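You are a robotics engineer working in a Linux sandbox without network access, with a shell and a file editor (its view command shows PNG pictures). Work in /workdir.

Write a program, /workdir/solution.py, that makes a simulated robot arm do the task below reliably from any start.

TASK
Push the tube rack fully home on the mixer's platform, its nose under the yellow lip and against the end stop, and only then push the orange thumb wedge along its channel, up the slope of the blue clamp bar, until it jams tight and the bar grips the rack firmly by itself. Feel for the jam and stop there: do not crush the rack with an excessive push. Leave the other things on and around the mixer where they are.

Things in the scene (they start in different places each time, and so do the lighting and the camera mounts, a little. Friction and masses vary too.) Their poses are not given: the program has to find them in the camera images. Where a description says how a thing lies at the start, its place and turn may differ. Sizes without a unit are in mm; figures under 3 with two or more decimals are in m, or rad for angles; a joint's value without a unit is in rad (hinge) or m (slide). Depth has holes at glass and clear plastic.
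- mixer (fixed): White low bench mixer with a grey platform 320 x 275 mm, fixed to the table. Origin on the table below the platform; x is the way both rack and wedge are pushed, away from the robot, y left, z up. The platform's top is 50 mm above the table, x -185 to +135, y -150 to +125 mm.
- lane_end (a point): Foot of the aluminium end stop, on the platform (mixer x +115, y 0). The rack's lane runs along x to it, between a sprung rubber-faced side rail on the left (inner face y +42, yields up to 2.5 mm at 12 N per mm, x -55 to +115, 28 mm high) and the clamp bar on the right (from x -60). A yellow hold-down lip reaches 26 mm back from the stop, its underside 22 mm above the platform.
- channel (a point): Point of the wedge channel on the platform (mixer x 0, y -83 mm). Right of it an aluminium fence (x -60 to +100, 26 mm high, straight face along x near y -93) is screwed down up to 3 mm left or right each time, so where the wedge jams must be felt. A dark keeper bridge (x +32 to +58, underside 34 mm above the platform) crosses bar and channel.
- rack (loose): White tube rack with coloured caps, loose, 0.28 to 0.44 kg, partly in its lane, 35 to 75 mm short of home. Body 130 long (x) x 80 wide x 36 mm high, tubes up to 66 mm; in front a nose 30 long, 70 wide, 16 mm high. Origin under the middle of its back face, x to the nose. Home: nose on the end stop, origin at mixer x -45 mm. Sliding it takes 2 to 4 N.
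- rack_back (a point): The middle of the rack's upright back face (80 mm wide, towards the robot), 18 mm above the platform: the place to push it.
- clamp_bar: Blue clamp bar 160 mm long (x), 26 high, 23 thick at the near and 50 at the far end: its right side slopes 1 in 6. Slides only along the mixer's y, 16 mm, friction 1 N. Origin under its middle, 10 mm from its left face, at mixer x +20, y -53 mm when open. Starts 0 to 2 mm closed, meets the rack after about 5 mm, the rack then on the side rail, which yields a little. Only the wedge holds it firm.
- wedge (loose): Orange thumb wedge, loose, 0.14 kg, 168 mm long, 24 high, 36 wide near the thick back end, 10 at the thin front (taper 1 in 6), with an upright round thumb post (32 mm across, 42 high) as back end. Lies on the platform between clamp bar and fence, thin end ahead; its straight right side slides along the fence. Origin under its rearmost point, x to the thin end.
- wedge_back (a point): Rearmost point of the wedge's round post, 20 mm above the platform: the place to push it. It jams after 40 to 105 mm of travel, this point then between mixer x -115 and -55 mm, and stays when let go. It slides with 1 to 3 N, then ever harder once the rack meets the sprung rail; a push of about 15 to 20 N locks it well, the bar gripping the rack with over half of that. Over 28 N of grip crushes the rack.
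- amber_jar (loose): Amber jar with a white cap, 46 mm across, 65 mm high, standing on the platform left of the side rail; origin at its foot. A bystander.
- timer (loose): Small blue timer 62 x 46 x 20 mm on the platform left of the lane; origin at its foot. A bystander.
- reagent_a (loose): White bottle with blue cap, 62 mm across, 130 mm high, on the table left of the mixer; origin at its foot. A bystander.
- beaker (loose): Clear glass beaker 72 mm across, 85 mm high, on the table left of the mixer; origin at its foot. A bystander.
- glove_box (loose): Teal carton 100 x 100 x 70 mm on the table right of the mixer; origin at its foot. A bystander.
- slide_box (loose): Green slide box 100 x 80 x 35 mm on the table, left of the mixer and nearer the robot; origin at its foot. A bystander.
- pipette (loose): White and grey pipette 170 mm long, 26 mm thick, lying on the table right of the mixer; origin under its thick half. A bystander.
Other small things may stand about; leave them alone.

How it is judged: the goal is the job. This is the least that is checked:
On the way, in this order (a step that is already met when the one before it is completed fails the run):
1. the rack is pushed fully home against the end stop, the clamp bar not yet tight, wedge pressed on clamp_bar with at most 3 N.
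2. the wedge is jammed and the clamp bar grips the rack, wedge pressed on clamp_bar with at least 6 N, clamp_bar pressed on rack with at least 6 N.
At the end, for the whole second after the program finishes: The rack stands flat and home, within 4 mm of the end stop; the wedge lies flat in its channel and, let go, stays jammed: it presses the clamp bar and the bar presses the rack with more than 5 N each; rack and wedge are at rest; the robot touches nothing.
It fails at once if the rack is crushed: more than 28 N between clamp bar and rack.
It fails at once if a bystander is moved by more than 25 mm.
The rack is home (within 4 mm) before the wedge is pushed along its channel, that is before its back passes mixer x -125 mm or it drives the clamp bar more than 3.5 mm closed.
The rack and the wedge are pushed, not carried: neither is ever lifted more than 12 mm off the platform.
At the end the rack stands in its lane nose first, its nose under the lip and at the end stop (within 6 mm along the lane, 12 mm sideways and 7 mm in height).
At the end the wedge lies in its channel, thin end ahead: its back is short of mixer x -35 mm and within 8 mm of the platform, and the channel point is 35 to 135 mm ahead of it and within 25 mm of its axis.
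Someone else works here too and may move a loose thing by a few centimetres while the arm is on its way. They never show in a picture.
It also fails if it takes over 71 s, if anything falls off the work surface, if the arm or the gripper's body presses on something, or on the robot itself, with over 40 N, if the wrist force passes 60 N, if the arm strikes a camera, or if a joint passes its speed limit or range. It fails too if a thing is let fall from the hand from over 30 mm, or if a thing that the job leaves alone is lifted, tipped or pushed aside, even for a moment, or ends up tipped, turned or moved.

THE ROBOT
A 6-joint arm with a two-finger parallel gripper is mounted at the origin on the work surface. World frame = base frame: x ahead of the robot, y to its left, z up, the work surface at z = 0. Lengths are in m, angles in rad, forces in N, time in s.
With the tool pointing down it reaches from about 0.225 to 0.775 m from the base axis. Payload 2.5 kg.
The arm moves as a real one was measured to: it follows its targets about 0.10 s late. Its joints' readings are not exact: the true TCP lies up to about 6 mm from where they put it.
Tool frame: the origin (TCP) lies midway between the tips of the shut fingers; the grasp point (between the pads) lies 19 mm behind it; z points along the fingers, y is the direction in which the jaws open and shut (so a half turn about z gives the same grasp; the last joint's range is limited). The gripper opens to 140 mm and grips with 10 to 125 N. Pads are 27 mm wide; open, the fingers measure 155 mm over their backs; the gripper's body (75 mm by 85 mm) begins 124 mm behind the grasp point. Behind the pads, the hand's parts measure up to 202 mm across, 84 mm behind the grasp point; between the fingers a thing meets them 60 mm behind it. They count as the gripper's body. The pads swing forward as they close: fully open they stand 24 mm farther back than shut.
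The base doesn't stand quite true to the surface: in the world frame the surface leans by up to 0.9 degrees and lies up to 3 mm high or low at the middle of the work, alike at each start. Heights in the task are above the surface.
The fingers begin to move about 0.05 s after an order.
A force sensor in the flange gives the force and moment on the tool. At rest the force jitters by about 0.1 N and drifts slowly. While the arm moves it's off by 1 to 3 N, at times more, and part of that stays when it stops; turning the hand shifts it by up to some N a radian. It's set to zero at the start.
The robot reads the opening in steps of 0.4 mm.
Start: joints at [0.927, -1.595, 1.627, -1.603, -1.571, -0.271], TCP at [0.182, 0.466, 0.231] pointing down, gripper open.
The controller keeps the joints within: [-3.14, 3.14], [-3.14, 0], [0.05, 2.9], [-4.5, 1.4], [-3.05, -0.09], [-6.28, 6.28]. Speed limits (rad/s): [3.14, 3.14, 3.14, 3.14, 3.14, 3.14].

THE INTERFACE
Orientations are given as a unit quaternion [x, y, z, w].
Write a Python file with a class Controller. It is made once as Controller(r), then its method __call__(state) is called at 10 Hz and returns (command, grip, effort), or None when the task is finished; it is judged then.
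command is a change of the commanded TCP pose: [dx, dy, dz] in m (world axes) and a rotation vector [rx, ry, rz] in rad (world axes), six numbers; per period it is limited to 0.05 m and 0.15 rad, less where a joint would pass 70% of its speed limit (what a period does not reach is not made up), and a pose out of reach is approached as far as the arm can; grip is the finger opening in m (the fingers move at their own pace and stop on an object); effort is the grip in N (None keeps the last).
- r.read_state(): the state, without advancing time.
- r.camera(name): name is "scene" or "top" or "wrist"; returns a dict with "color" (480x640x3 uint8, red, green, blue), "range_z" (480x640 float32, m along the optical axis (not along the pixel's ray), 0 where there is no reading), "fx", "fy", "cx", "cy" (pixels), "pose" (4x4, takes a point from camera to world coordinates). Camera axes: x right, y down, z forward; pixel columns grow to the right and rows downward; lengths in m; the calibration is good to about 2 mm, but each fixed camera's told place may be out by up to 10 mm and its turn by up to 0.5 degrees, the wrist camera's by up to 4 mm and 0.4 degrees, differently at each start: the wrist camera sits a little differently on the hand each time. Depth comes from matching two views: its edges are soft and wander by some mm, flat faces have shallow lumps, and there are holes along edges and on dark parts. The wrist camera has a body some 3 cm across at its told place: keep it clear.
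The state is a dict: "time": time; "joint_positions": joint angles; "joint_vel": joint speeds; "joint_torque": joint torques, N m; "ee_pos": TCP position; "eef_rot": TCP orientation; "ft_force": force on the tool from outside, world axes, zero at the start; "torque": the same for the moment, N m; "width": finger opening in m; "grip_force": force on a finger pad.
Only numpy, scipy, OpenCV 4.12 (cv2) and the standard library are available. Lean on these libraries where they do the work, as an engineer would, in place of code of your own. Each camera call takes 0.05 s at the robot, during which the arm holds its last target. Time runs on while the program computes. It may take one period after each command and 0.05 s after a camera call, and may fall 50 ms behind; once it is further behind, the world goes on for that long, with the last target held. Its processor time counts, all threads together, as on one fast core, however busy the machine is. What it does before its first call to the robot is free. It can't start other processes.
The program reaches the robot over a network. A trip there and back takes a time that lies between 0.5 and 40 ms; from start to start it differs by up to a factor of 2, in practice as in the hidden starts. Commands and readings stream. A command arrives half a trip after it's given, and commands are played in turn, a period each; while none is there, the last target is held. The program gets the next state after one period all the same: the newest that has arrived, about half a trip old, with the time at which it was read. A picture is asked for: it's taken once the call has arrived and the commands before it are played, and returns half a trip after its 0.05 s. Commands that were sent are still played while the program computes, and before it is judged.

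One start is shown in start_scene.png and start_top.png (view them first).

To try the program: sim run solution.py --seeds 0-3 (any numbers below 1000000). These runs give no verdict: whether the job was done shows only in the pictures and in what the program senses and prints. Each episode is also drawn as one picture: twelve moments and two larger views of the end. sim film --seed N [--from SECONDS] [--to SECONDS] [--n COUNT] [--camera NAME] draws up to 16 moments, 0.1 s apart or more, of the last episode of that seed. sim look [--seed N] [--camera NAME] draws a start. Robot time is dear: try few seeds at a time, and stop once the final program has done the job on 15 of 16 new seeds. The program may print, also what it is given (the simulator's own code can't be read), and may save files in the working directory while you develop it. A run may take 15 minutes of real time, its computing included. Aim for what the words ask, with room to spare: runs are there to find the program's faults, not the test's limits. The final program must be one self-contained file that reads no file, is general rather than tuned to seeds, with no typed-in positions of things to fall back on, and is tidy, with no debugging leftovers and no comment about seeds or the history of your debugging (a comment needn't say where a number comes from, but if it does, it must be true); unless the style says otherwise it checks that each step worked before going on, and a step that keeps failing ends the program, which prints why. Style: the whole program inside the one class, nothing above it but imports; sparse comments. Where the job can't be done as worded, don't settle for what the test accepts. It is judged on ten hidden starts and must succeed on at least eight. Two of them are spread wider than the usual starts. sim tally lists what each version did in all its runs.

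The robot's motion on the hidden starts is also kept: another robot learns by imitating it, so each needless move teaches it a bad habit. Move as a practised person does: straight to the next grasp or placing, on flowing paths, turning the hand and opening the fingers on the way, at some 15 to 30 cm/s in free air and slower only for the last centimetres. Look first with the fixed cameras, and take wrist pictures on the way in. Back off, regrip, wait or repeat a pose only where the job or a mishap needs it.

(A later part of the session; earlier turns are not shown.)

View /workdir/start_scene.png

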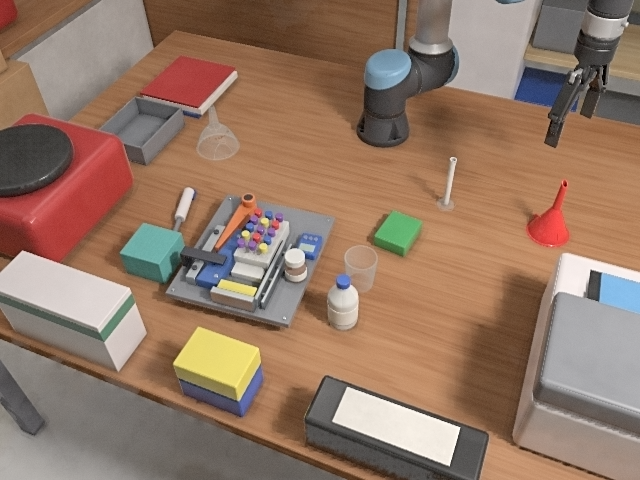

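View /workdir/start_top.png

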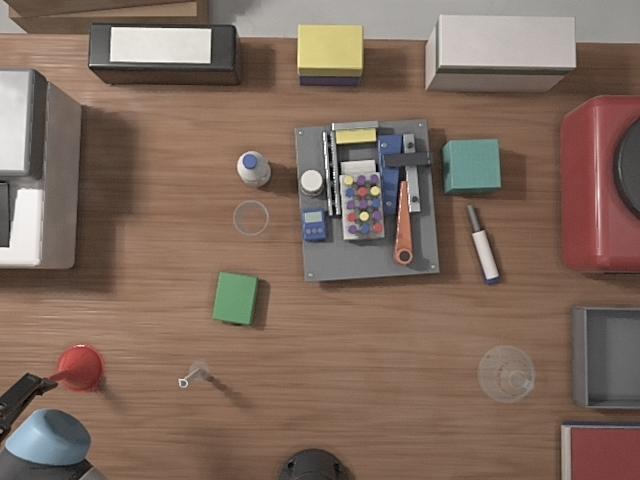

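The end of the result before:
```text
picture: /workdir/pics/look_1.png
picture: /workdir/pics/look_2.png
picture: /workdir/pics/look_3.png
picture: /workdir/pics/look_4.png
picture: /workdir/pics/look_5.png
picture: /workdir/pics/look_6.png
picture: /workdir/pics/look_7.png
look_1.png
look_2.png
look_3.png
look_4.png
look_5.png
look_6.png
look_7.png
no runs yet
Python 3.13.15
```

```bash
cd /workdir; python3 -c "
import cv2,numpy as np
ims=[cv2.imread(f'pics/look_{i}.png') for i in range(1,7)]
print(ims[0].shape)
cv2.imwrite('m.png',np.vstack([np.hstack(ims[:3]),np.hstack(ims[3:])]))"
```

View /workdir/m.png

View /workdir/pics/look_7.png

```text
(480, 640, 3)
```

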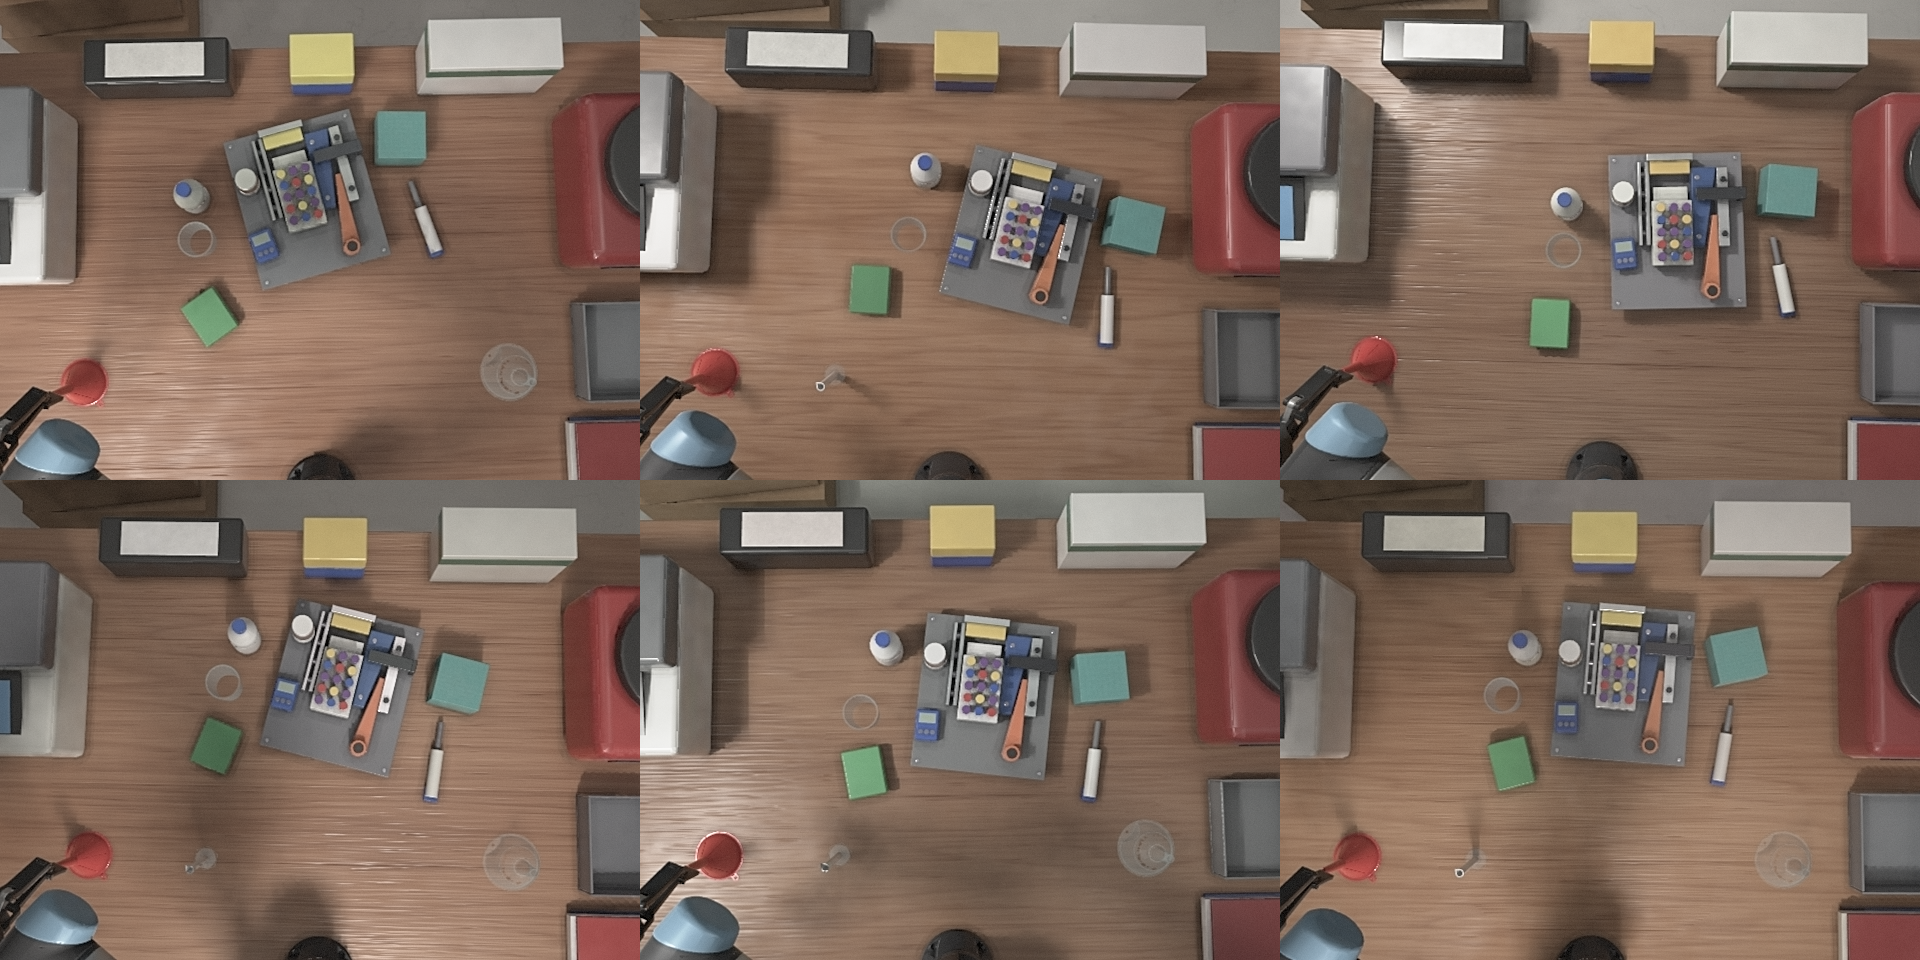

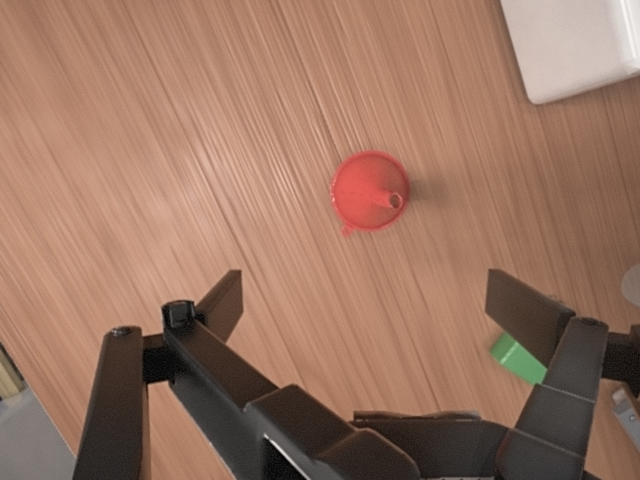

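```bash
cd /workdir; mkdir -p data; cat > grab.py <<'E'
import numpy as np, pickle, os
class Controller:
    def __init__(s,r):
        s.r=r
        d={n:r.camera(n) for n in ('top','scene','wrist')}
        d['state']=r.read_state()
        k=len(os.listdir('data'))
        pickle.dump(d,open('data/g%d_%d.pkl'%(k,int(abs(d['top']['pose'][0,3])*1e6)),'wb'))
        np.set_printoptions(precision=4,suppress=True)
        print(d['state'])
        for n in ('top','scene','wrist'): print(n,d[n]['fx'],d[n]['fy'],d[n]['cx'],d[n]['cy'],'\n',d[n]['pose'])
    def __call__(s,st): return None
E
sim run grab.py --seeds 1-2; ls data
```

```text
seed 1: ran (1.47 s)
  peaks (forces smoothed over 0.04 s; joint_speed as a share of its limit): {'wrist_N': 0.02, 'joint_speed': 0.0}
  printed:
    {'time': 0.175, 'joint_positions': array([ 0.9267, -1.5945,  1.6272, -1.6035, -1.5708, -0.2713]), 'joint_vel': array([ 0.0003, -0.0007, -0.0042,  0.0008,  0.0008, -0.0017]), 'joint_torque': array([ -0.2157, -22.3513, -23.7305,  -2.6386,  -0.0793,  -0.0472]), 'ee_pos': array([0.1821, 0.4657, 0.2312]), 'eef_rot': array([ 0.8259,  0.5638, -0.    ,  0.    ]), 'ft_force': array([ 0.0227, -0.0811, -0.1589]), 'torque': array([-0.0011, -0.0091,  0.0082]), 'grip_force': 0.0, 'width': 0.13986}
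    top 573.4320744630124 573.4320744630124 316.09804075876826 237.80366209311504 
     [[-0.02   -0.9968  0.0775  0.425 ]
     [-0.9998  0.0205  0.005   0.0061]
     [-0.0066 -0.0773 -0.997   1.2286]
     [ 0.      0.      0.      1.    ]]
    scene 615.9509954901721 615.9509954901721 321.4153096790629 235.71827241342308 
     [[-0.402   0.6629 -0.6316  1.3634]
     [ 0.9155  0.3009 -0.267   0.3778]
     [ 0.0131 -0.6856 -0.7279  1.0349]
     [ 0.      0.      0.      1.    ]]
    wrist 362.5713128039385 362.5713128039385 325.61850525136305 243.24826794739863 
     [[ 0.9314 -0.3562 -0.0746  0.1848]
     [-0.3639 -0.9117 -0.1906  0.537 ]
     [-0.0001  0.2047 -0.9788  0.455 ]
     [ 0.      0.      0.      1.    ]]
seed 2: ran (1.48 s)
  peaks (forces smoothed over 0.04 s; joint_speed as a share of its limit): {'wrist_N': 0.02, 'joint_speed': 0.0}
  printed:
    {'time': 0.1833, 'joint_positions': array([ 0.9267, -1.5945,  1.6272, -1.6035, -1.5708, -0.2713]), 'joint_vel': array([ 0.0002,  0.0012,  0.0016, -0.0001, -0.0015, -0.0013]), 'joint_torque': array([ -0.2468, -22.3642, -23.7095,  -2.6572,  -0.0294,  -0.0546]), 'ee_pos': array([0.1821, 0.4657, 0.2312]), 'eef_rot': array([ 0.8259,  0.5638, -0.    ,  0.    ]), 'ft_force': array([-0.1066, -0.1675,  0.1437]), 'torque': array([-0.0152, -0.0056,  0.0158]), 'grip_force': 0.0, 'width': 0.13986}
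    top 573.4320744630124 573.4320744630124 316.09804075876826 237.80366209311504 
     [[ 0.0141 -0.9971  0.0746  0.44  ]
     [-0.9996 -0.0158 -0.0219  0.0211]
     [ 0.023  -0.0743 -0.997   1.2383]
     [ 0.      0.      0.      1.    ]]
    scene 615.9509954901721 615.9509954901721 321.4153096790629 235.71827241342308 
     [[-0.4229  0.6616 -0.6192  1.3771]
     [ 0.9061  0.3031 -0.295   0.4074]
     [-0.0075 -0.6859 -0.7277  1.0588]
     [ 0.      0.      0.      1.    ]]
    wrist 362.5713128039385 362.5713128039385 325.61850525136305 243.24826794739863 
     [[ 0.9314 -0.3562 -0.0746  0.1848]
     [-0.3639 -0.9117 -0.1906  0.537 ]
     [-0.0001  0.2047 -0.9788  0.455 ]
     [ 0.      0.      0.      1.    ]]
2 run
g0_424994.pkl
g1_440017.pkl
```

```bash
cd /workdir; cat > ortho.py <<'E'
import numpy as np,cv2,pickle,glob,sys
from scipy.spatial.transform import Rotation as R
np.set_printoptions(precision=4,suppress=True)
def cloud(c):
    v,u=np.mgrid[:480,:640];z=c['range_z']
    p=np.stack([(u-c['cx'])/c['fx']*z,(v-c['cy'])/c['fy']*z,z],-1)
    return p@c['pose'][:3,:3].T+c['pose'][:3,3]
if __name__=='__main__':
  rows=[]
  for f in sorted(glob.glob('data/g*'))[:2]:
    d=pickle.load(open(f,'rb'));c=d['top'];P=cloud(c)
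    z=np.clip((P[...,2]+.01)/.14*255,0,255).astype(np.uint8);im=cv2.applyColorMap(z,cv2.COLORMAP_TURBO);im[c['range_z']==0]=0
    sl=np.s_[90:340,200:490]
    rows.append(np.hstack([cv2.resize(x[sl],None,fx=3,fy=3,interpolation=0) for x in (c['color'][...,::-1],im)]))
    st=d['state'];T=np.eye(4);T[:3,:3]=R.from_quat(st['eef_rot']).as_matrix();T[:3,3]=st['ee_pos']
    print(T,np.linalg.inv(T)@d['wrist']['pose'])
  cv2.imwrite('m.png',np.vstack(rows))
E
python3 ortho.py
```

View /workdir/m.png

```text
[[ 0.3642  0.9313 -0.      0.1821]
 [ 0.9313 -0.3642 -0.      0.4657]
 [-0.     -0.     -1.      0.2312]
 [ 0.      0.      0.      1.    ]] [[ 0.0003 -0.9788 -0.2047  0.0674]
 [ 1.      0.0003 -0.0001 -0.0235]
 [ 0.0001 -0.2047  0.9788 -0.2238]
 [ 0.      0.      0.      1.    ]]
[[ 0.3642  0.9313 -0.      0.1821]
 [ 0.9313 -0.3642 -0.      0.4657]
 [-0.      0.     -1.      0.2312]
 [ 0.      0.      0.      1.    ]] [[ 0.0003 -0.9788 -0.2047  0.0674]
 [ 1.      0.0003 -0.0001 -0.0235]
 [ 0.0001 -0.2047  0.9788 -0.2238]
 [ 0.      0.      0.      1.    ]]
```

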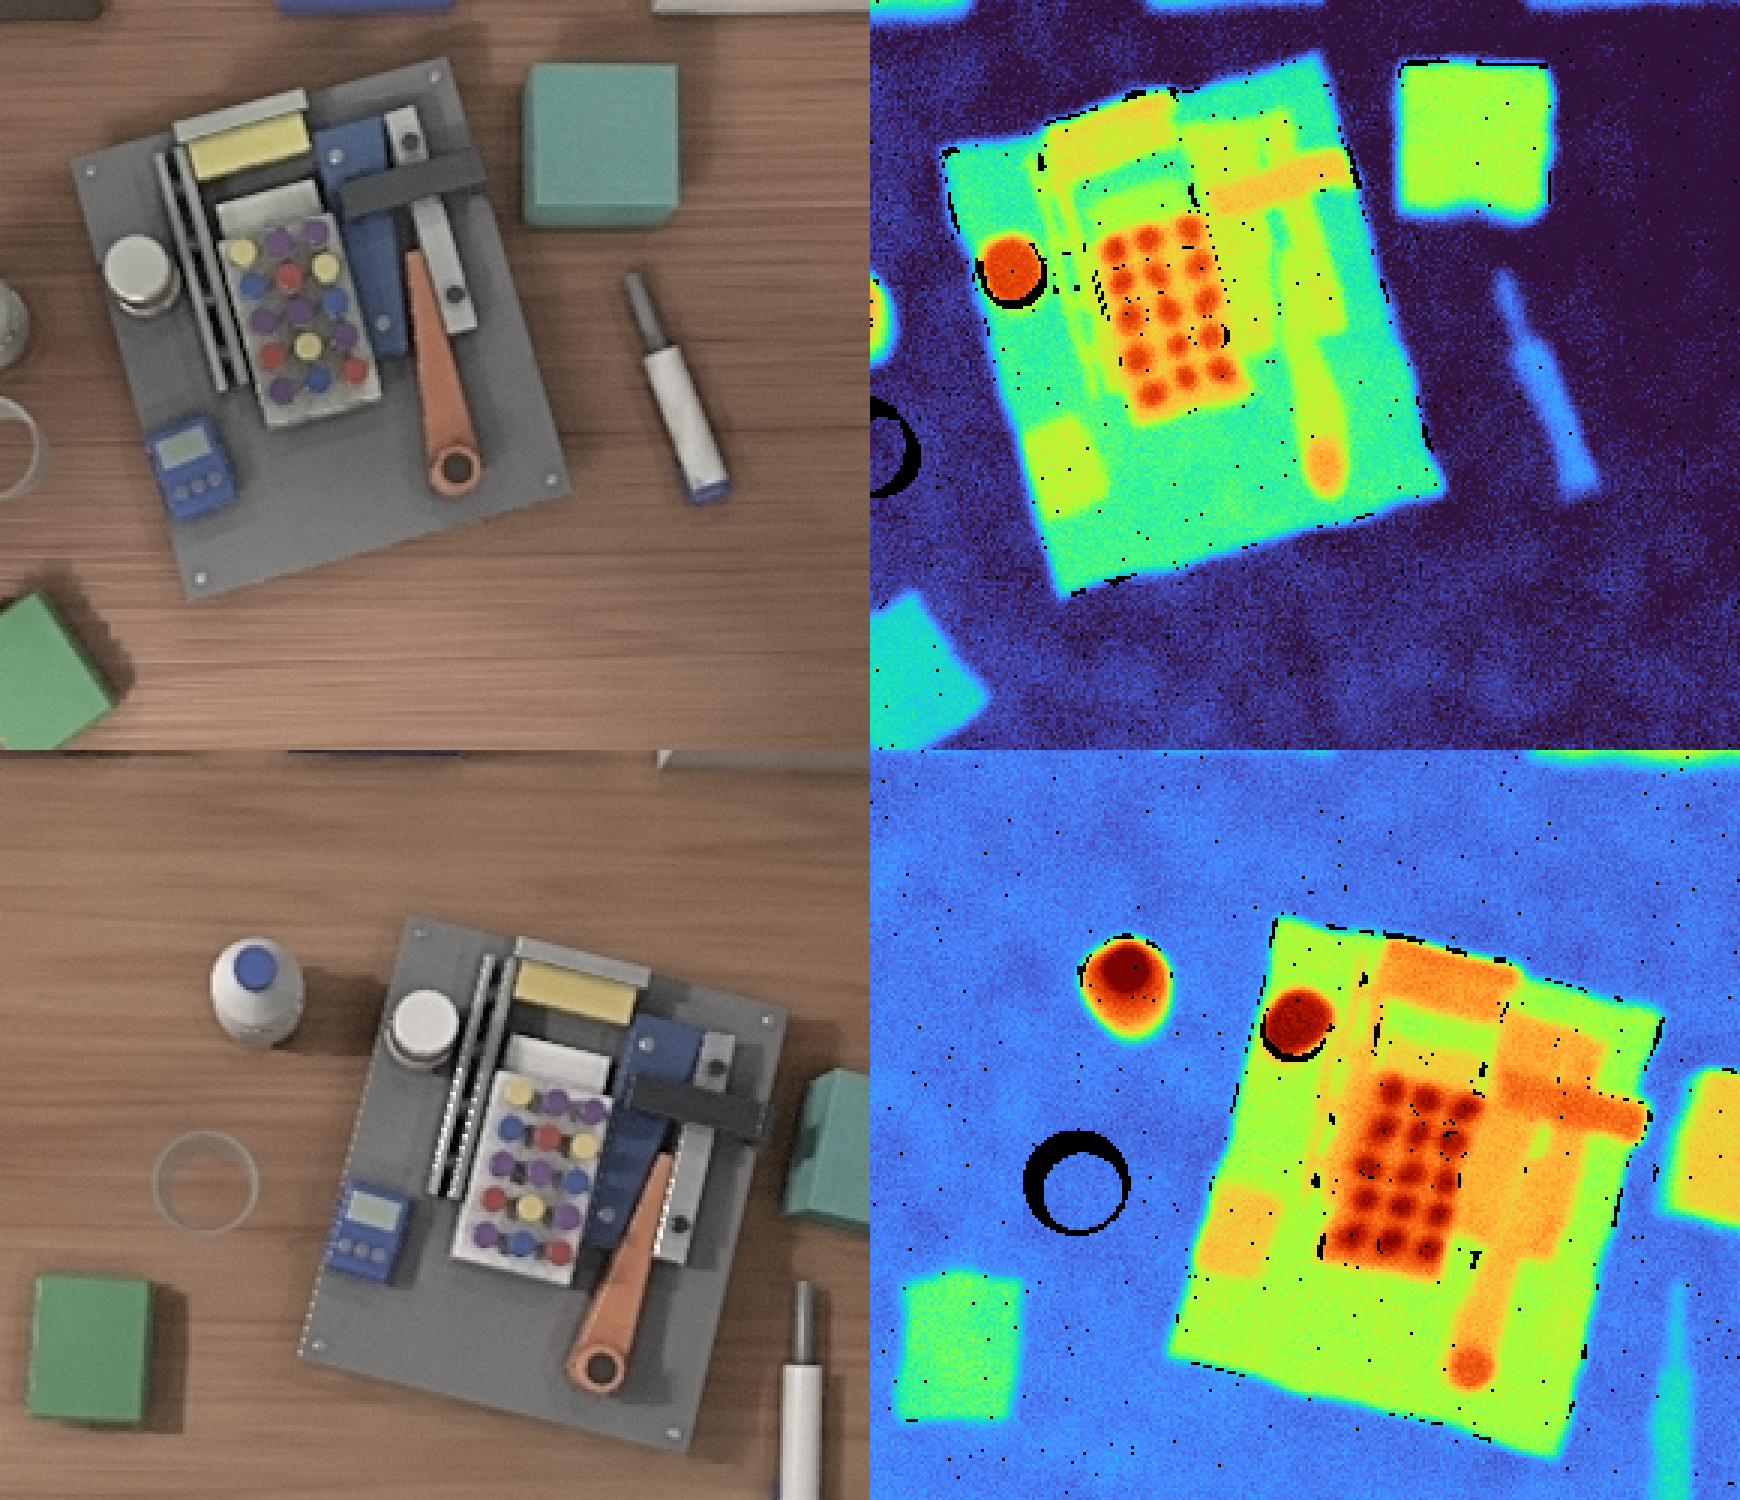

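```bash
cd /workdir; cat > probe.py <<'E'
import numpy as np, cv2, pickle, time
from scipy.spatial.transform import Rotation as R
class Controller:
    def __init__(s,r):
        s.r=r; s.g=s.run(); s.grip=0.0
    def cloud(s,c,k=1):
        v,u=np.mgrid[:480:k,:640:k];z=c['range_z'][::k,::k]
        p=np.stack([(u-c['cx'])/c['fx']*z,(v-c['cy'])/c['fy']*z,z],-1)[z>0]
        return p@c['pose'][:3,:3].T+c['pose'][:3,3]
    def find(s,c):
        P=s.cloud(c,2);P=P[(P[:,0]>.15)&(P[:,0]<.9)&(abs(P[:,1])<.5)]
        A=np.c_[P[:,:2],np.ones(len(P))];co=np.zeros(3)
        for t in (.03,.012,.006):
            m=abs(P[:,2]-A@co)<t;co=np.linalg.lstsq(A[m],P[m,2],rcond=None)[0]
        h=P[:,2]-A@co;g=.005
        I=np.zeros((151,201),np.float32);ij=np.round((P[:,:2]-[.15,-.5])/g).astype(int)
        I[ij[:,0],ij[:,1]]=np.where(h<.025,-1,np.where(h<.125,1,0))
        x,y=np.mgrid[-45:46,-45:46]*g;best=(-1e9,)
        for a in np.radians(np.arange(-40,41,1.)):
            d=np.maximum(abs(x*np.cos(a)+y*np.sin(a))-.16,abs(-x*np.sin(a)+y*np.cos(a))-.1375)
            T=(np.clip(-d/g,-1,1)*(abs(d)<.025)).astype(np.float32)
            S=cv2.filter2D(I,-1,T,borderType=cv2.BORDER_CONSTANT);i,j=np.unravel_index(S.argmax(),S.shape)
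            if S[i,j]>best[0]:best=(S[i,j],a,.15+i*g,-.5+j*g)
        _,a,x,y=best;Rm=R.from_euler('z',a)
        return Rm,np.array([x,y,.05])+Rm.apply([.025,.0125,0])
    def go(s,p,rot,n):
        p0,r0=s.p.copy(),s.rot;rv=(rot*r0.inv()).as_rotvec()
        for i in range(1,n+1):
            u=i/n;u=u*u*(3-2*u);q=p0+(p-p0)*u;rr=R.from_rotvec(rv*u)*r0
            c=np.r_[q-s.p,(rr*s.rot.inv()).as_rotvec()];s.p,s.rot=q,rr
            yield c
    def snap(s,n):
        s.D[n]=s.r.camera('wrist');s.D[n]['st']=s.r.read_state()
    def run(s):
        s.D={'top':s.r.camera('top')};s.log=[]
        Rm,o=s.find(s.D['top']);print(Rm.as_rotvec(),o);s.D['m']=(Rm.as_matrix(),o)
        s.p=s.st['ee_pos'].copy();s.rot=R.from_quat(s.st['eef_rot'])
        rot=Rm*R.from_euler('y',-8,degrees=True)*R.from_euler('x',np.pi)
        for i,c in enumerate(s.go(o+Rm.apply([-.15,0,.13]),rot,30)):
            if i in(20,24): s.snap('mv%d'%i)
            yield c
        for i in range(5): yield np.zeros(6)
        s.snap('a')
        for n,p in (('b',[-.15,0,.06]),('c',[-.15,-.05,.07]),('d',[-.19,-.075,.06])):
            yield from s.go(o+Rm.apply(p),rot,8)
            for i in range(3): yield np.zeros(6)
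            s.snap(n)
        s.D['scene']=s.r.camera('scene');s.D['log']=s.log
        pickle.dump(s.D,open('data/p_%d.pkl'%(o[0]*1e4),'wb'))
    def __call__(s,st):
        s.st=st
        if hasattr(s,'p'):s.log.append((st,s.p.copy()))
        c=next(s.g,None)
        return None if c is None else (c,0.0,40)
E
sim run probe.py --seeds 1-2; ls data pics
```

```text
seed 1: ran (8.59 s)
  peaks (forces smoothed over 0.04 s; joint_speed as a share of its limit): {'wrist_N': 2.48, 'joint_speed': 0.23}
  printed:
    [0.        0.        0.2443461] [0.62623337 0.04817674 0.05      ]
seed 2: ran (8.6 s)
  peaks (forces smoothed over 0.04 s; joint_speed as a share of its limit): {'wrist_N': 2.77, 'joint_speed': 0.3}
  printed:
    [ 0.         0.        -0.2443461] [ 0.56728142 -0.13891935  0.05      ]
seed 1 drawn, picture: /workdir/pics/film_4_1.png
seed 2 drawn, picture: /workdir/pics/film_4_2.png
2 run
data:
g0_424994.pkl
g1_440017.pkl
p_5672.pkl
p_6262.pkl

pics:
film_4_1.png
film_4_2.png
look_1.png
look_2.png
look_3.png
look_4.png
look_5.png
look_6.png
look_7.png
```

```bash
cd /workdir; python3 -c "
import cv2,numpy as np,pickle
d=pickle.load(open('data/p_6262.pkl','rb'))
ims=[d[k]['color'][...,::-1] for k in ('mv20','mv24','a','b','c','d')]
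cv2.imwrite('m.png',np.vstack([np.hstack(ims[:3]),np.hstack(ims[3:])]))
np.set_printoptions(precision=4,suppress=True,linewidth=150)
for st,p in d['log']: print(round(st['time'],3),p,(st['ee_pos']-p)*1e3,st['ft_force'].round(2),st['width'])
"
```

View /workdir/m.png

View /workdir/pics/film_4_1.png

```text
0.158 [0.1831 0.4642 0.231 ] [-0.7412  1.1678  0.1363] [-0.22  0.74 -0.02] 0.1323
0.258 [0.1859 0.4599 0.2305] [-2.4086  3.6709  0.3932] [-0.2   1.07 -0.58] 0.107352
0.358 [0.1905 0.453  0.2298] [-4.0853  6.2293  0.6756] [-0.49  0.8  -0.27] 0.082404
0.458 [0.1966 0.4436 0.2287] [-5.6332  8.6317  0.9532] [-0.84  0.65 -0.03] 0.057078000000000004
0.558 [0.2042 0.4321 0.2274] [-7.0522 10.8332  1.2117] [0.03 1.3  0.83] 0.03213
0.658 [0.2132 0.4185 0.2259] [-8.3231 12.8415  1.468 ] [-0.33  0.67 -0.46] 0.007182000000000001
0.758 [0.2233 0.4031 0.2241] [-9.4702 14.6598  1.6957] [-0.85  1.   -1.23] 0.0
0.858 [0.2345 0.3861 0.2222] [-10.4923  16.2719   1.8962] [-1.77  0.42 -0.7 ] 0.0
0.958 [0.2466 0.3677 0.2201] [-11.4007  17.7086   2.0544] [-0.34 -0.02 -0.7 ] 0.0
1.058 [0.2595 0.348  0.2179] [-12.1474  18.9334   2.2227] [-2.39 -0.53  0.59] 0.0
1.158 [0.2731 0.3274 0.2156] [-12.79    19.9555   2.3182] [-2.6  -0.78 -1.07] 0.0
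1.258 [0.2872 0.3059 0.2132] [-13.3056  20.808    2.4064] [-1.77  0.55 -0.23] 0.0
1.358 [0.3017 0.2839 0.2107] [-13.7064  21.4619   2.4777] [-1.6  -0.22  0.49] 0.0
1.458 [0.3165 0.2614 0.2082] [-13.992   21.9183   2.5139] [-1.79  0.77 -0.91] 0.0
1.558 [0.3314 0.2388 0.2056] [-14.1261  22.1929   2.5379] [-3.05 -0.34  0.12] 0.0
1.658 [0.3463 0.2161 0.203 ] [-14.1615  22.2561   2.5359] [-3.33  0.66 -0.93] 0.0
1.758 [0.3611 0.1937 0.2005] [-14.0744  22.1199   2.5066] [-4.14 -0.93 -0.15] 0.0
1.858 [0.3756 0.1716 0.198 ] [-13.8707  21.7823   2.4593] [-3.7  -0.11  2.22] 0.0
1.958 [0.3897 0.1502 0.1956] [-13.5067  21.2387   2.3794] [-3.75 -0.68 -0.41] 0.0
2.058 [0.4033 0.1295 0.1933] [-13.0522  20.4811   2.3217] [-5.02 -0.66 -0.21] 0.0
2.217 [0.4162 0.1099 0.1911] [-10.7765  16.6523   1.8654] [-4.47  0.62 -0.66] 0.0
2.317 [0.4283 0.0915 0.189 ] [-11.5664  18.0961   2.1102] [-3.78 -0.2   0.29] 0.0
2.417 [0.4395 0.0745 0.1871] [-10.8864  17.0058   1.9426] [-4.72 -1.72  0.45] 0.0
2.517 [0.4496 0.0591 0.1853] [-9.9551 15.4492  1.7369] [-5.15 -0.59  0.92] 0.0
2.675 [0.4586 0.0455 0.1838] [-7.5436 11.5387  1.2661] [-5.41  0.21  0.39] 0.0
2.775 [0.4662 0.0339 0.1825] [-7.4455 11.5151  1.3404] [-5.93 -0.6   0.52] 0.0
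2.875 [0.4723 0.0246 0.1814] [-6.2264  9.5711  1.0717] [-5.55 -0.15 -0.61] 0.0
2.975 [0.4769 0.0177 0.1807] [-4.7319  7.2233  0.7895] [-6.31 -0.77 -0.67] 0.0
3.075 [0.4797 0.0134 0.1802] [-3.1153  4.6821  0.4746] [-5.91 -1.03 -0.63] 0.0
3.175 [0.4807 0.0119 0.18  ] [-1.3418  1.9601  0.1712] [-5.47 -1.   -0.43] 0.0
3.275 [0.4807 0.0119 0.18  ] [-0.2322  0.2921 -0.0072] [-5.49 -0.63 -0.64] 0.0
3.375 [0.4807 0.0119 0.18  ] [-0.0316  0.0131 -0.0217] [-6.1  -0.35 -0.39] 0.0
3.475 [0.4807 0.0119 0.18  ] [-0.0119 -0.0091 -0.0098] [-5.79 -0.48 -0.41] 0.0
3.575 [0.4807 0.0119 0.18  ] [-0.0027 -0.0077  0.0093] [-5.8  -0.53 -0.35] 0.0
3.675 [0.4807 0.0119 0.18  ] [ 0.0025 -0.0094 -0.0007] [-5.96 -0.53 -0.25] 0.0
3.842 [0.4807 0.0119 0.177 ] [ 0.0757 -0.0317  2.4598] [-6.01 -0.38 -0.01] 0.0
3.942 [0.4807 0.0119 0.1691] [ 0.147  -0.0548  6.8918] [-5.96 -0.91 -0.18] 0.0
4.042 [0.4807 0.0119 0.1579] [ 0.2057 -0.055  10.3244] [-5.68 -0.19  0.33] 0.0
4.142 [0.4807 0.0119 0.145 ] [ 0.1654 -0.0507 12.2021] [-5.36 -0.24  0.67] 0.0
4.242 [0.4807 0.0119 0.1321] [ 0.118  -0.0397 12.4765] [-5.55 -0.89 -0.16] 0.0
4.342 [0.4807 0.0119 0.1209] [ 0.0442 -0.0071 11.1429] [-5.62 -0.99 -0.  ] 0.0
4.442 [0.4807 0.0119 0.113 ] [-0.0586  0.0118  8.2289] [-5.67 -1.19 -0.01] 0.0
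4.542 [0.4807 0.0119 0.11  ] [-0.1576  0.0424  3.7241] [-5.44 -0.76 -0.46] 0.0
4.642 [0.4807 0.0119 0.11  ] [-0.1165  0.0205  0.5499] [-5.5  -1.07 -0.13] 0.0
4.742 [0.4807 0.0119 0.11  ] [-0.0521  0.0083  0.0206] [-5.48 -0.9  -0.01] 0.0
4.842 [0.4807 0.0119 0.11  ] [-0.0166  0.0025 -0.0115] [-5.68 -0.84  0.04] 0.0
5.008 [0.4812 0.0098 0.1104] [-0.434   1.6652 -0.3564] [-6.02 -0.45  0.06] 0.0
5.108 [0.4826 0.0043 0.1116] [-1.1899  4.7414 -0.967 ] [-5.66 -0.04 -0.1 ] 0.0
5.208 [ 0.4845 -0.0035  0.1132] [-1.7771  7.1556 -1.4614] [-5.5   0.05 -0.6 ] 0.0
5.308 [ 0.4867 -0.0124  0.115 ] [-2.075   8.4609 -1.7219] [-6.12 -0.11 -0.47] 0.0
5.408 [ 0.489  -0.0213  0.1168] [-2.1192  8.6716 -1.7659] [-6.17 -0.85 -1.09] 0.0
5.508 [ 0.4909 -0.029   0.1184] [-1.8975  7.7758 -1.5983] [-5.61 -0.53 -0.37] 0.0
5.608 [ 0.4923 -0.0345  0.1196] [-1.4082  5.751  -1.1854] [-5.87 -0.28 -0.71] 0.0
5.708 [ 0.4928 -0.0366  0.12  ] [-0.6332  2.628  -0.5597] [-5.83 -1.   -1.01] 0.0
5.808 [ 0.4928 -0.0366  0.12  ] [-0.0902  0.3765 -0.094 ] [-5.85 -0.97 -0.53] 0.0
5.908 [ 0.4928 -0.0366  0.12  ] [ 0.0029 -0.002  -0.0085] [-5.84 -0.44 -0.65] 0.0
6.008 [ 0.4928 -0.0366  0.12  ] [-0.0077 -0.0128 -0.0112] [-5.84 -0.42 -0.61] 0.0
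6.175 [ 0.4914 -0.0381  0.1196] [1.1287 1.1641 0.3578] [-5.92 -0.35 -0.37] 0.0
6.275 [ 0.4877 -0.0419  0.1184] [3.2005 3.2866 0.9915] [-5.44 -0.16 -0.15] 0.0
6.375 [ 0.4824 -0.0474  0.1168] [4.7927 4.9584 1.455 ] [-5.71 -0.02 -0.44] 0.0
6.475 [ 0.4764 -0.0536  0.115 ] [5.6916 5.8813 1.725 ] [-4.5  -0.62 -0.89] 0.0
6.575 [ 0.4704 -0.0598  0.1132] [5.8379 6.0208 1.7715] [-5.82 -0.1   0.03] 0.0
6.675 [ 0.4651 -0.0653  0.1116] [5.2417 5.4    1.5868] [-5.8  -1.04 -0.32] 0.0
6.775 [ 0.4614 -0.0691  0.1104] [3.903  4.0054 1.1951] [-5.75 -0.47 -0.56] 0.0
6.875 [ 0.46   -0.0706  0.11  ] [1.8507 1.827  0.6199] [-5.23 -0.67 -0.31] 0.0
6.975 [ 0.46   -0.0706  0.11  ] [0.2785 0.2824 0.0856] [-5.51 -0.55 -0.18] 0.0
7.075 [ 0.46   -0.0706  0.11  ] [ 0.0225 -0.0058  0.0158] [-5.04 -0.58 -0.04] 0.0
7.175 [ 0.46   -0.0706  0.11  ] [ 0.0053 -0.0165  0.0064] [-4.95 -0.55 -0.27] 0.0
```

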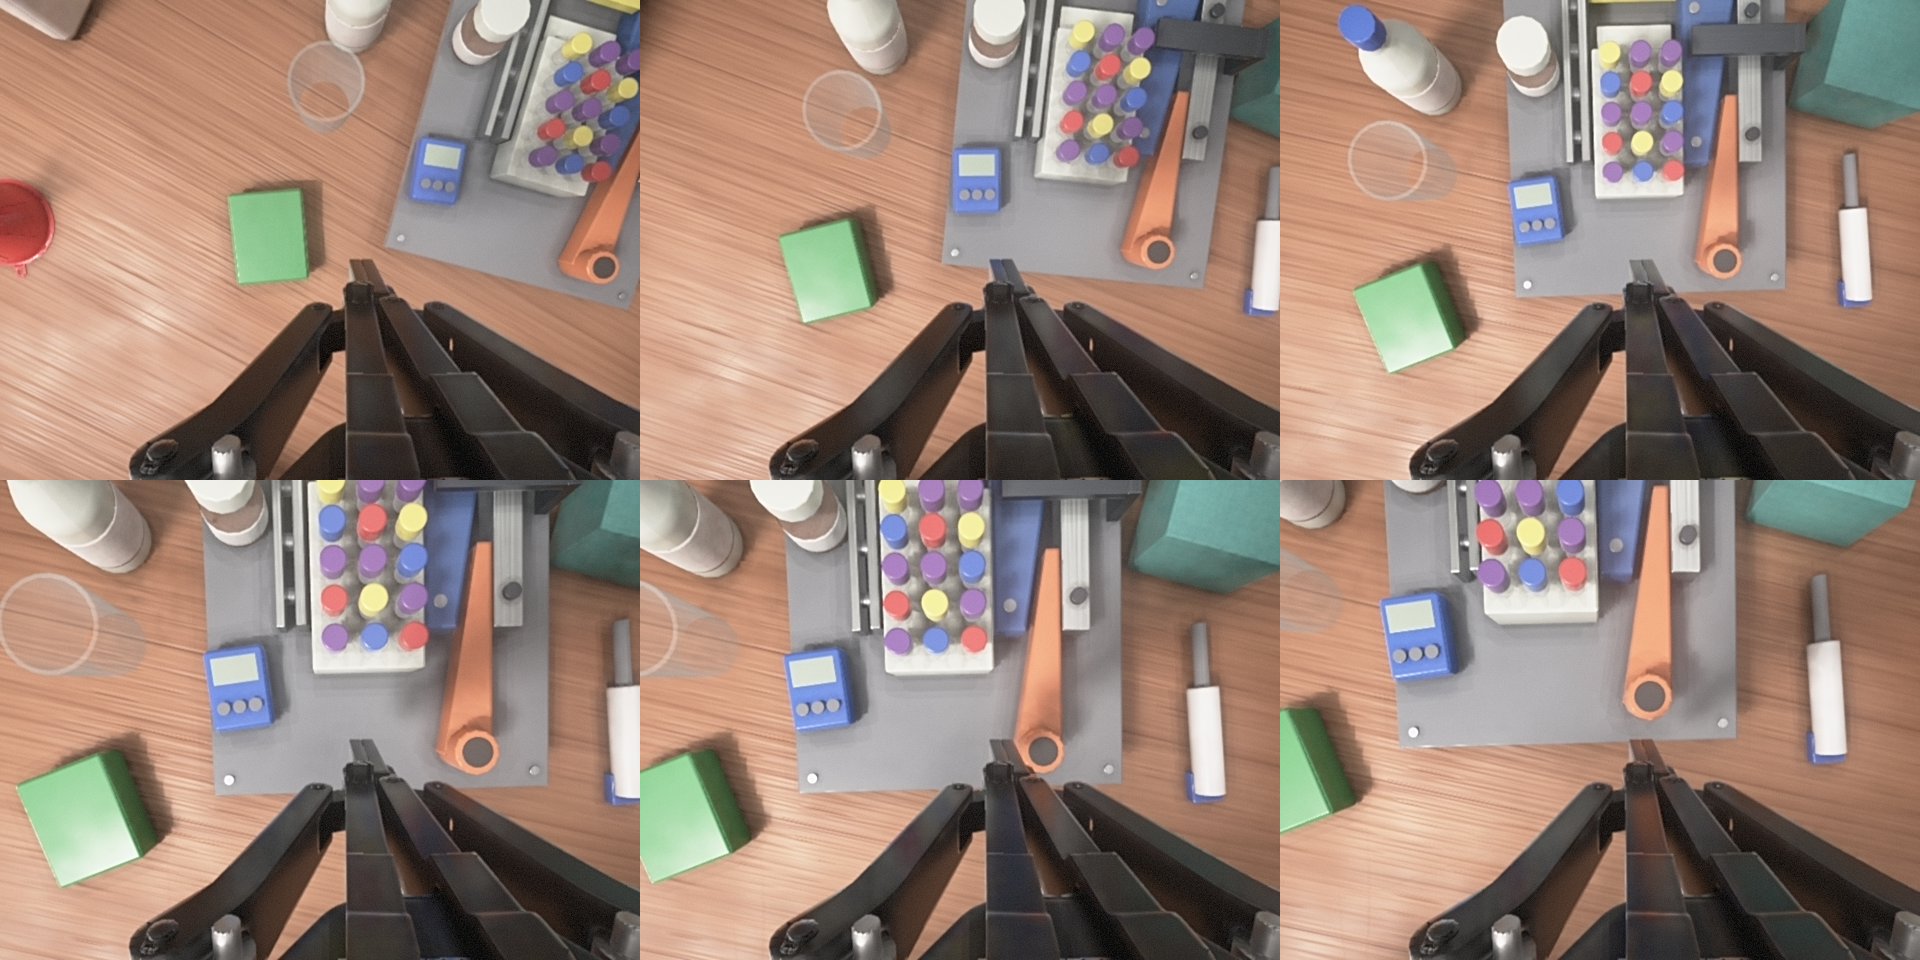

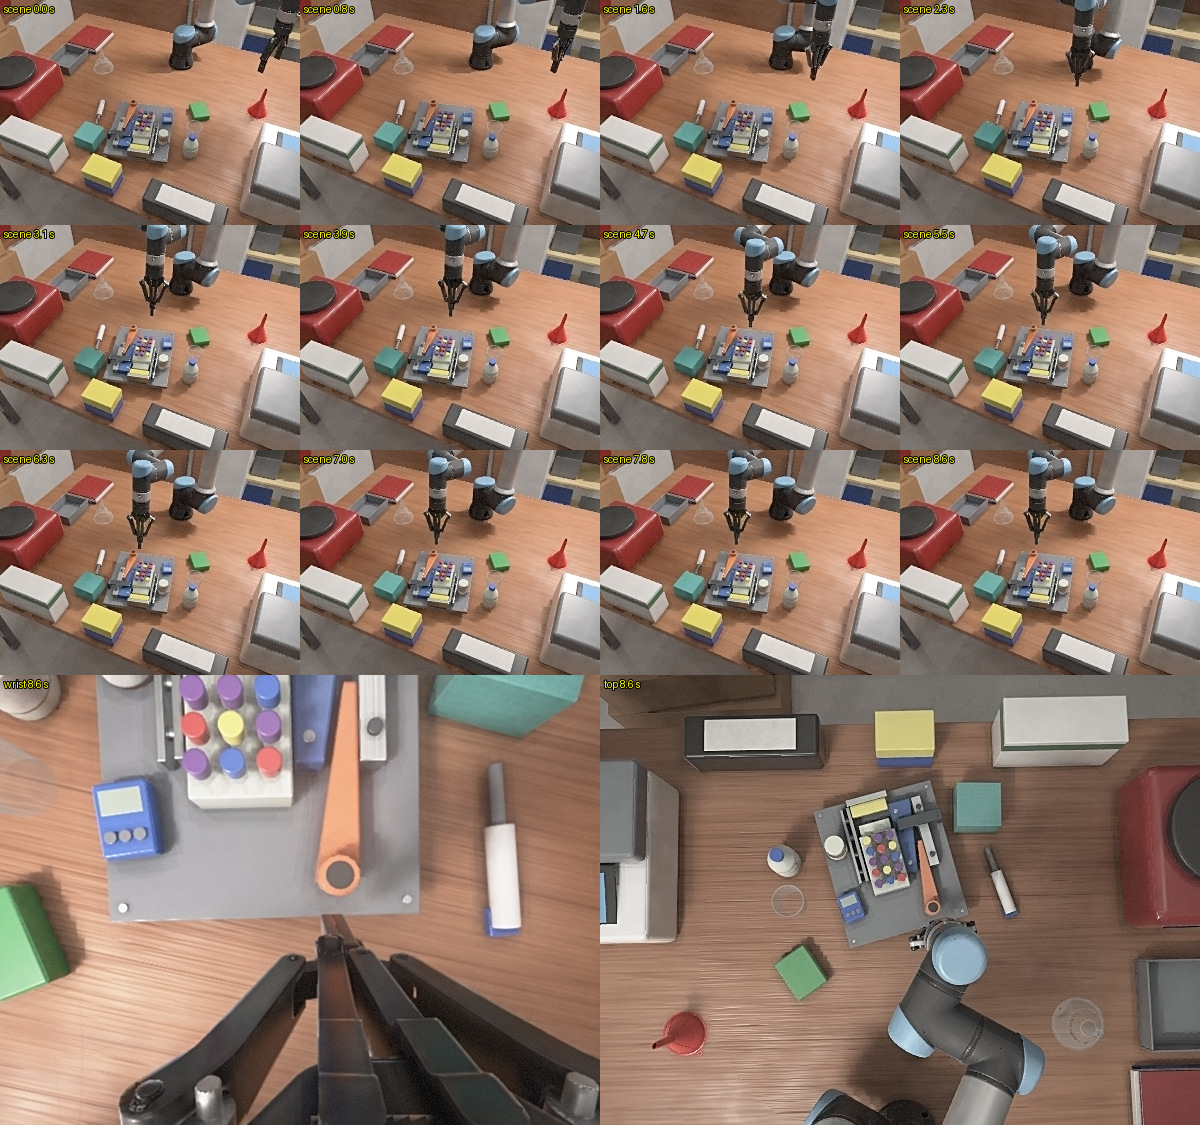

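```bash
cd /workdir; cat > v2.py <<'E'
from ortho import *
rows=[]
for f in ('p_6262','p_5672'):
  d=pickle.load(open(f'data/{f}.pkl','rb'));Rm,o=d['m'];row=[]
  for k in ('mv24','a','b','d'):
    c=d[k];P=(cloud(c)-o)@Rm;ok=c['range_z']>0
    m=ok&(abs(P[...,0]+.1)<.07)&(abs(P[...,1])<.11)&(abs(P[...,2])<.009)
    Q=P[m];A=np.c_[Q[:,:2]+[.13,0],np.ones(len(Q))];co=np.linalg.lstsq(A,Q[:,2],rcond=None)[0]
    print(f,k,co,np.std(Q[:,2]-A@co))
    z=np.clip((P[...,2]+.01)/.09*255,0,255).astype(np.uint8);im=cv2.applyColorMap(z,cv2.COLORMAP_TURBO);im[~ok]=0
    row.append(im[:360,100:580])
  rows.append(np.hstack(row))
  c=d['d'];c2=d['b']
  rows.append(np.hstack([cv2.resize(x[235:325,310:430],None,fx=4,fy=4,interpolation=0) for cc in (c,c2) for x in (cc['color'][...,::-1],cv2.applyColorMap(np.clip((cc['range_z']-.15)/.1*255,0,255).astype(np.uint8),cv2.COLORMAP_TURBO))]))
  T=np.eye(4);st=c['st'];T[:3,:3]=R.from_quat(st['eef_rot']).as_matrix();T[:3,3]=st['ee_pos']
  M=np.linalg.inv(c['pose'])@T
  for p in ([.0135,-.0075,0],[.0135,0,0],[.0135,.0075,0]):
    q=M@np.r_[p,1];print(q[0]/q[2]*c['fx']+c['cx'],q[1]/q[2]*c['fx']+c['cy'],q[2])
  for k in 'abcd':
    P=(cloud(d[k])-d[k]['st']['ee_pos'])@R.from_quat(d[k]['st']['eef_rot']).as_matrix()
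    print(k,[np.median(P[v:v+8,352:365].reshape(-1,3),0)*1e3 for v in (266,300,340,400)])
cv2.imwrite('m.png',np.vstack(rows))
E
python3 v2.py
```

View /workdir/m.png

```text
p_6262 mv24 [-0.0014 -0.0025 -0.0035] 0.0025622537928797137
p_6262 a [-0.002  -0.0005 -0.003 ] 0.0023669026616049524
p_6262 b [-0.0021 -0.001  -0.0029] 0.0023343980712285245
p_6262 d [-0.0008  0.0063 -0.0026] 0.002210174949642912
350.8426250948061 254.2020928819554 0.23011567768111957
362.65973477370267 254.20592417673257 0.23011520516422293
374.4768929830338 254.20975548724408 0.2301147326473263
a [array([ 10.9826,  -5.2674, -25.9248]), array([ 10.0032,  -9.5014, -75.714 ]), array([  10.0469,  -12.7444, -112.6942]), array([  14.9174,  -16.0945, -150.5827])]
b [array([ 11.2912,  -5.3647, -27.0363]), array([  9.9734,  -9.5547, -75.5818]), array([   9.8674,  -12.6784, -112.4096]), array([  14.9262,  -16.1708, -150.6383])]
c [array([ 10.7782,  -5.3201, -25.5406]), array([  9.7571,  -9.4453, -75.5578]), array([   9.9349,  -12.6841, -112.1778]), array([  14.9702,  -16.1029, -150.6771])]
d [array([ 11.2789,  -5.3998, -27.2932]), array([  9.9193,  -9.5194, -75.5698]), array([   9.883 ,  -12.7158, -112.3292]), array([  14.9431,  -16.118 , -150.6363])]
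p_5672 mv24 [ 0.0022 -0.0122 -0.0037] 0.002746344023275306
p_5672 a [-0.0036 -0.0038 -0.0037] 0.0024643530874098145
p_5672 b [-0.0055 -0.0055 -0.0036] 0.0024039291428424024
p_5672 d [ 0.006  -0.0002 -0.0035] 0.0025212582523927657
350.8372498522855 254.22291606654233 0.23012856842722595
362.65370070745644 254.22659791866477 0.23012807675078667
374.4702020552311 254.23027978652004 0.23012758507434738
a [array([  9.5742,  -3.9387, -19.5791]), array([  8.4515,  -9.1048, -71.7347]), array([   8.2382,  -12.3334, -108.4624]), array([  12.5879,  -15.1531, -147.2492])]
b [array([  9.5314,  -4.0215, -19.4736]), array([  8.4179,  -9.1071, -72.3641]), array([   8.4359,  -12.4297, -109.2032]), array([  13.2254,  -15.3707, -147.8741])]
c [array([  9.3145,  -3.6149, -17.3202]), array([  8.5728,  -9.1117, -72.4504]), array([   8.5036,  -12.4603, -108.8434]), array([  12.8684,  -15.2155, -147.5501])]
d [array([  9.3859,  -4.007 , -18.3709]), array([  8.3624,  -9.0995, -72.0052]), array([   8.1094,  -12.4153, -107.9517]), array([  12.7908,  -15.2517, -147.138 ])]
```

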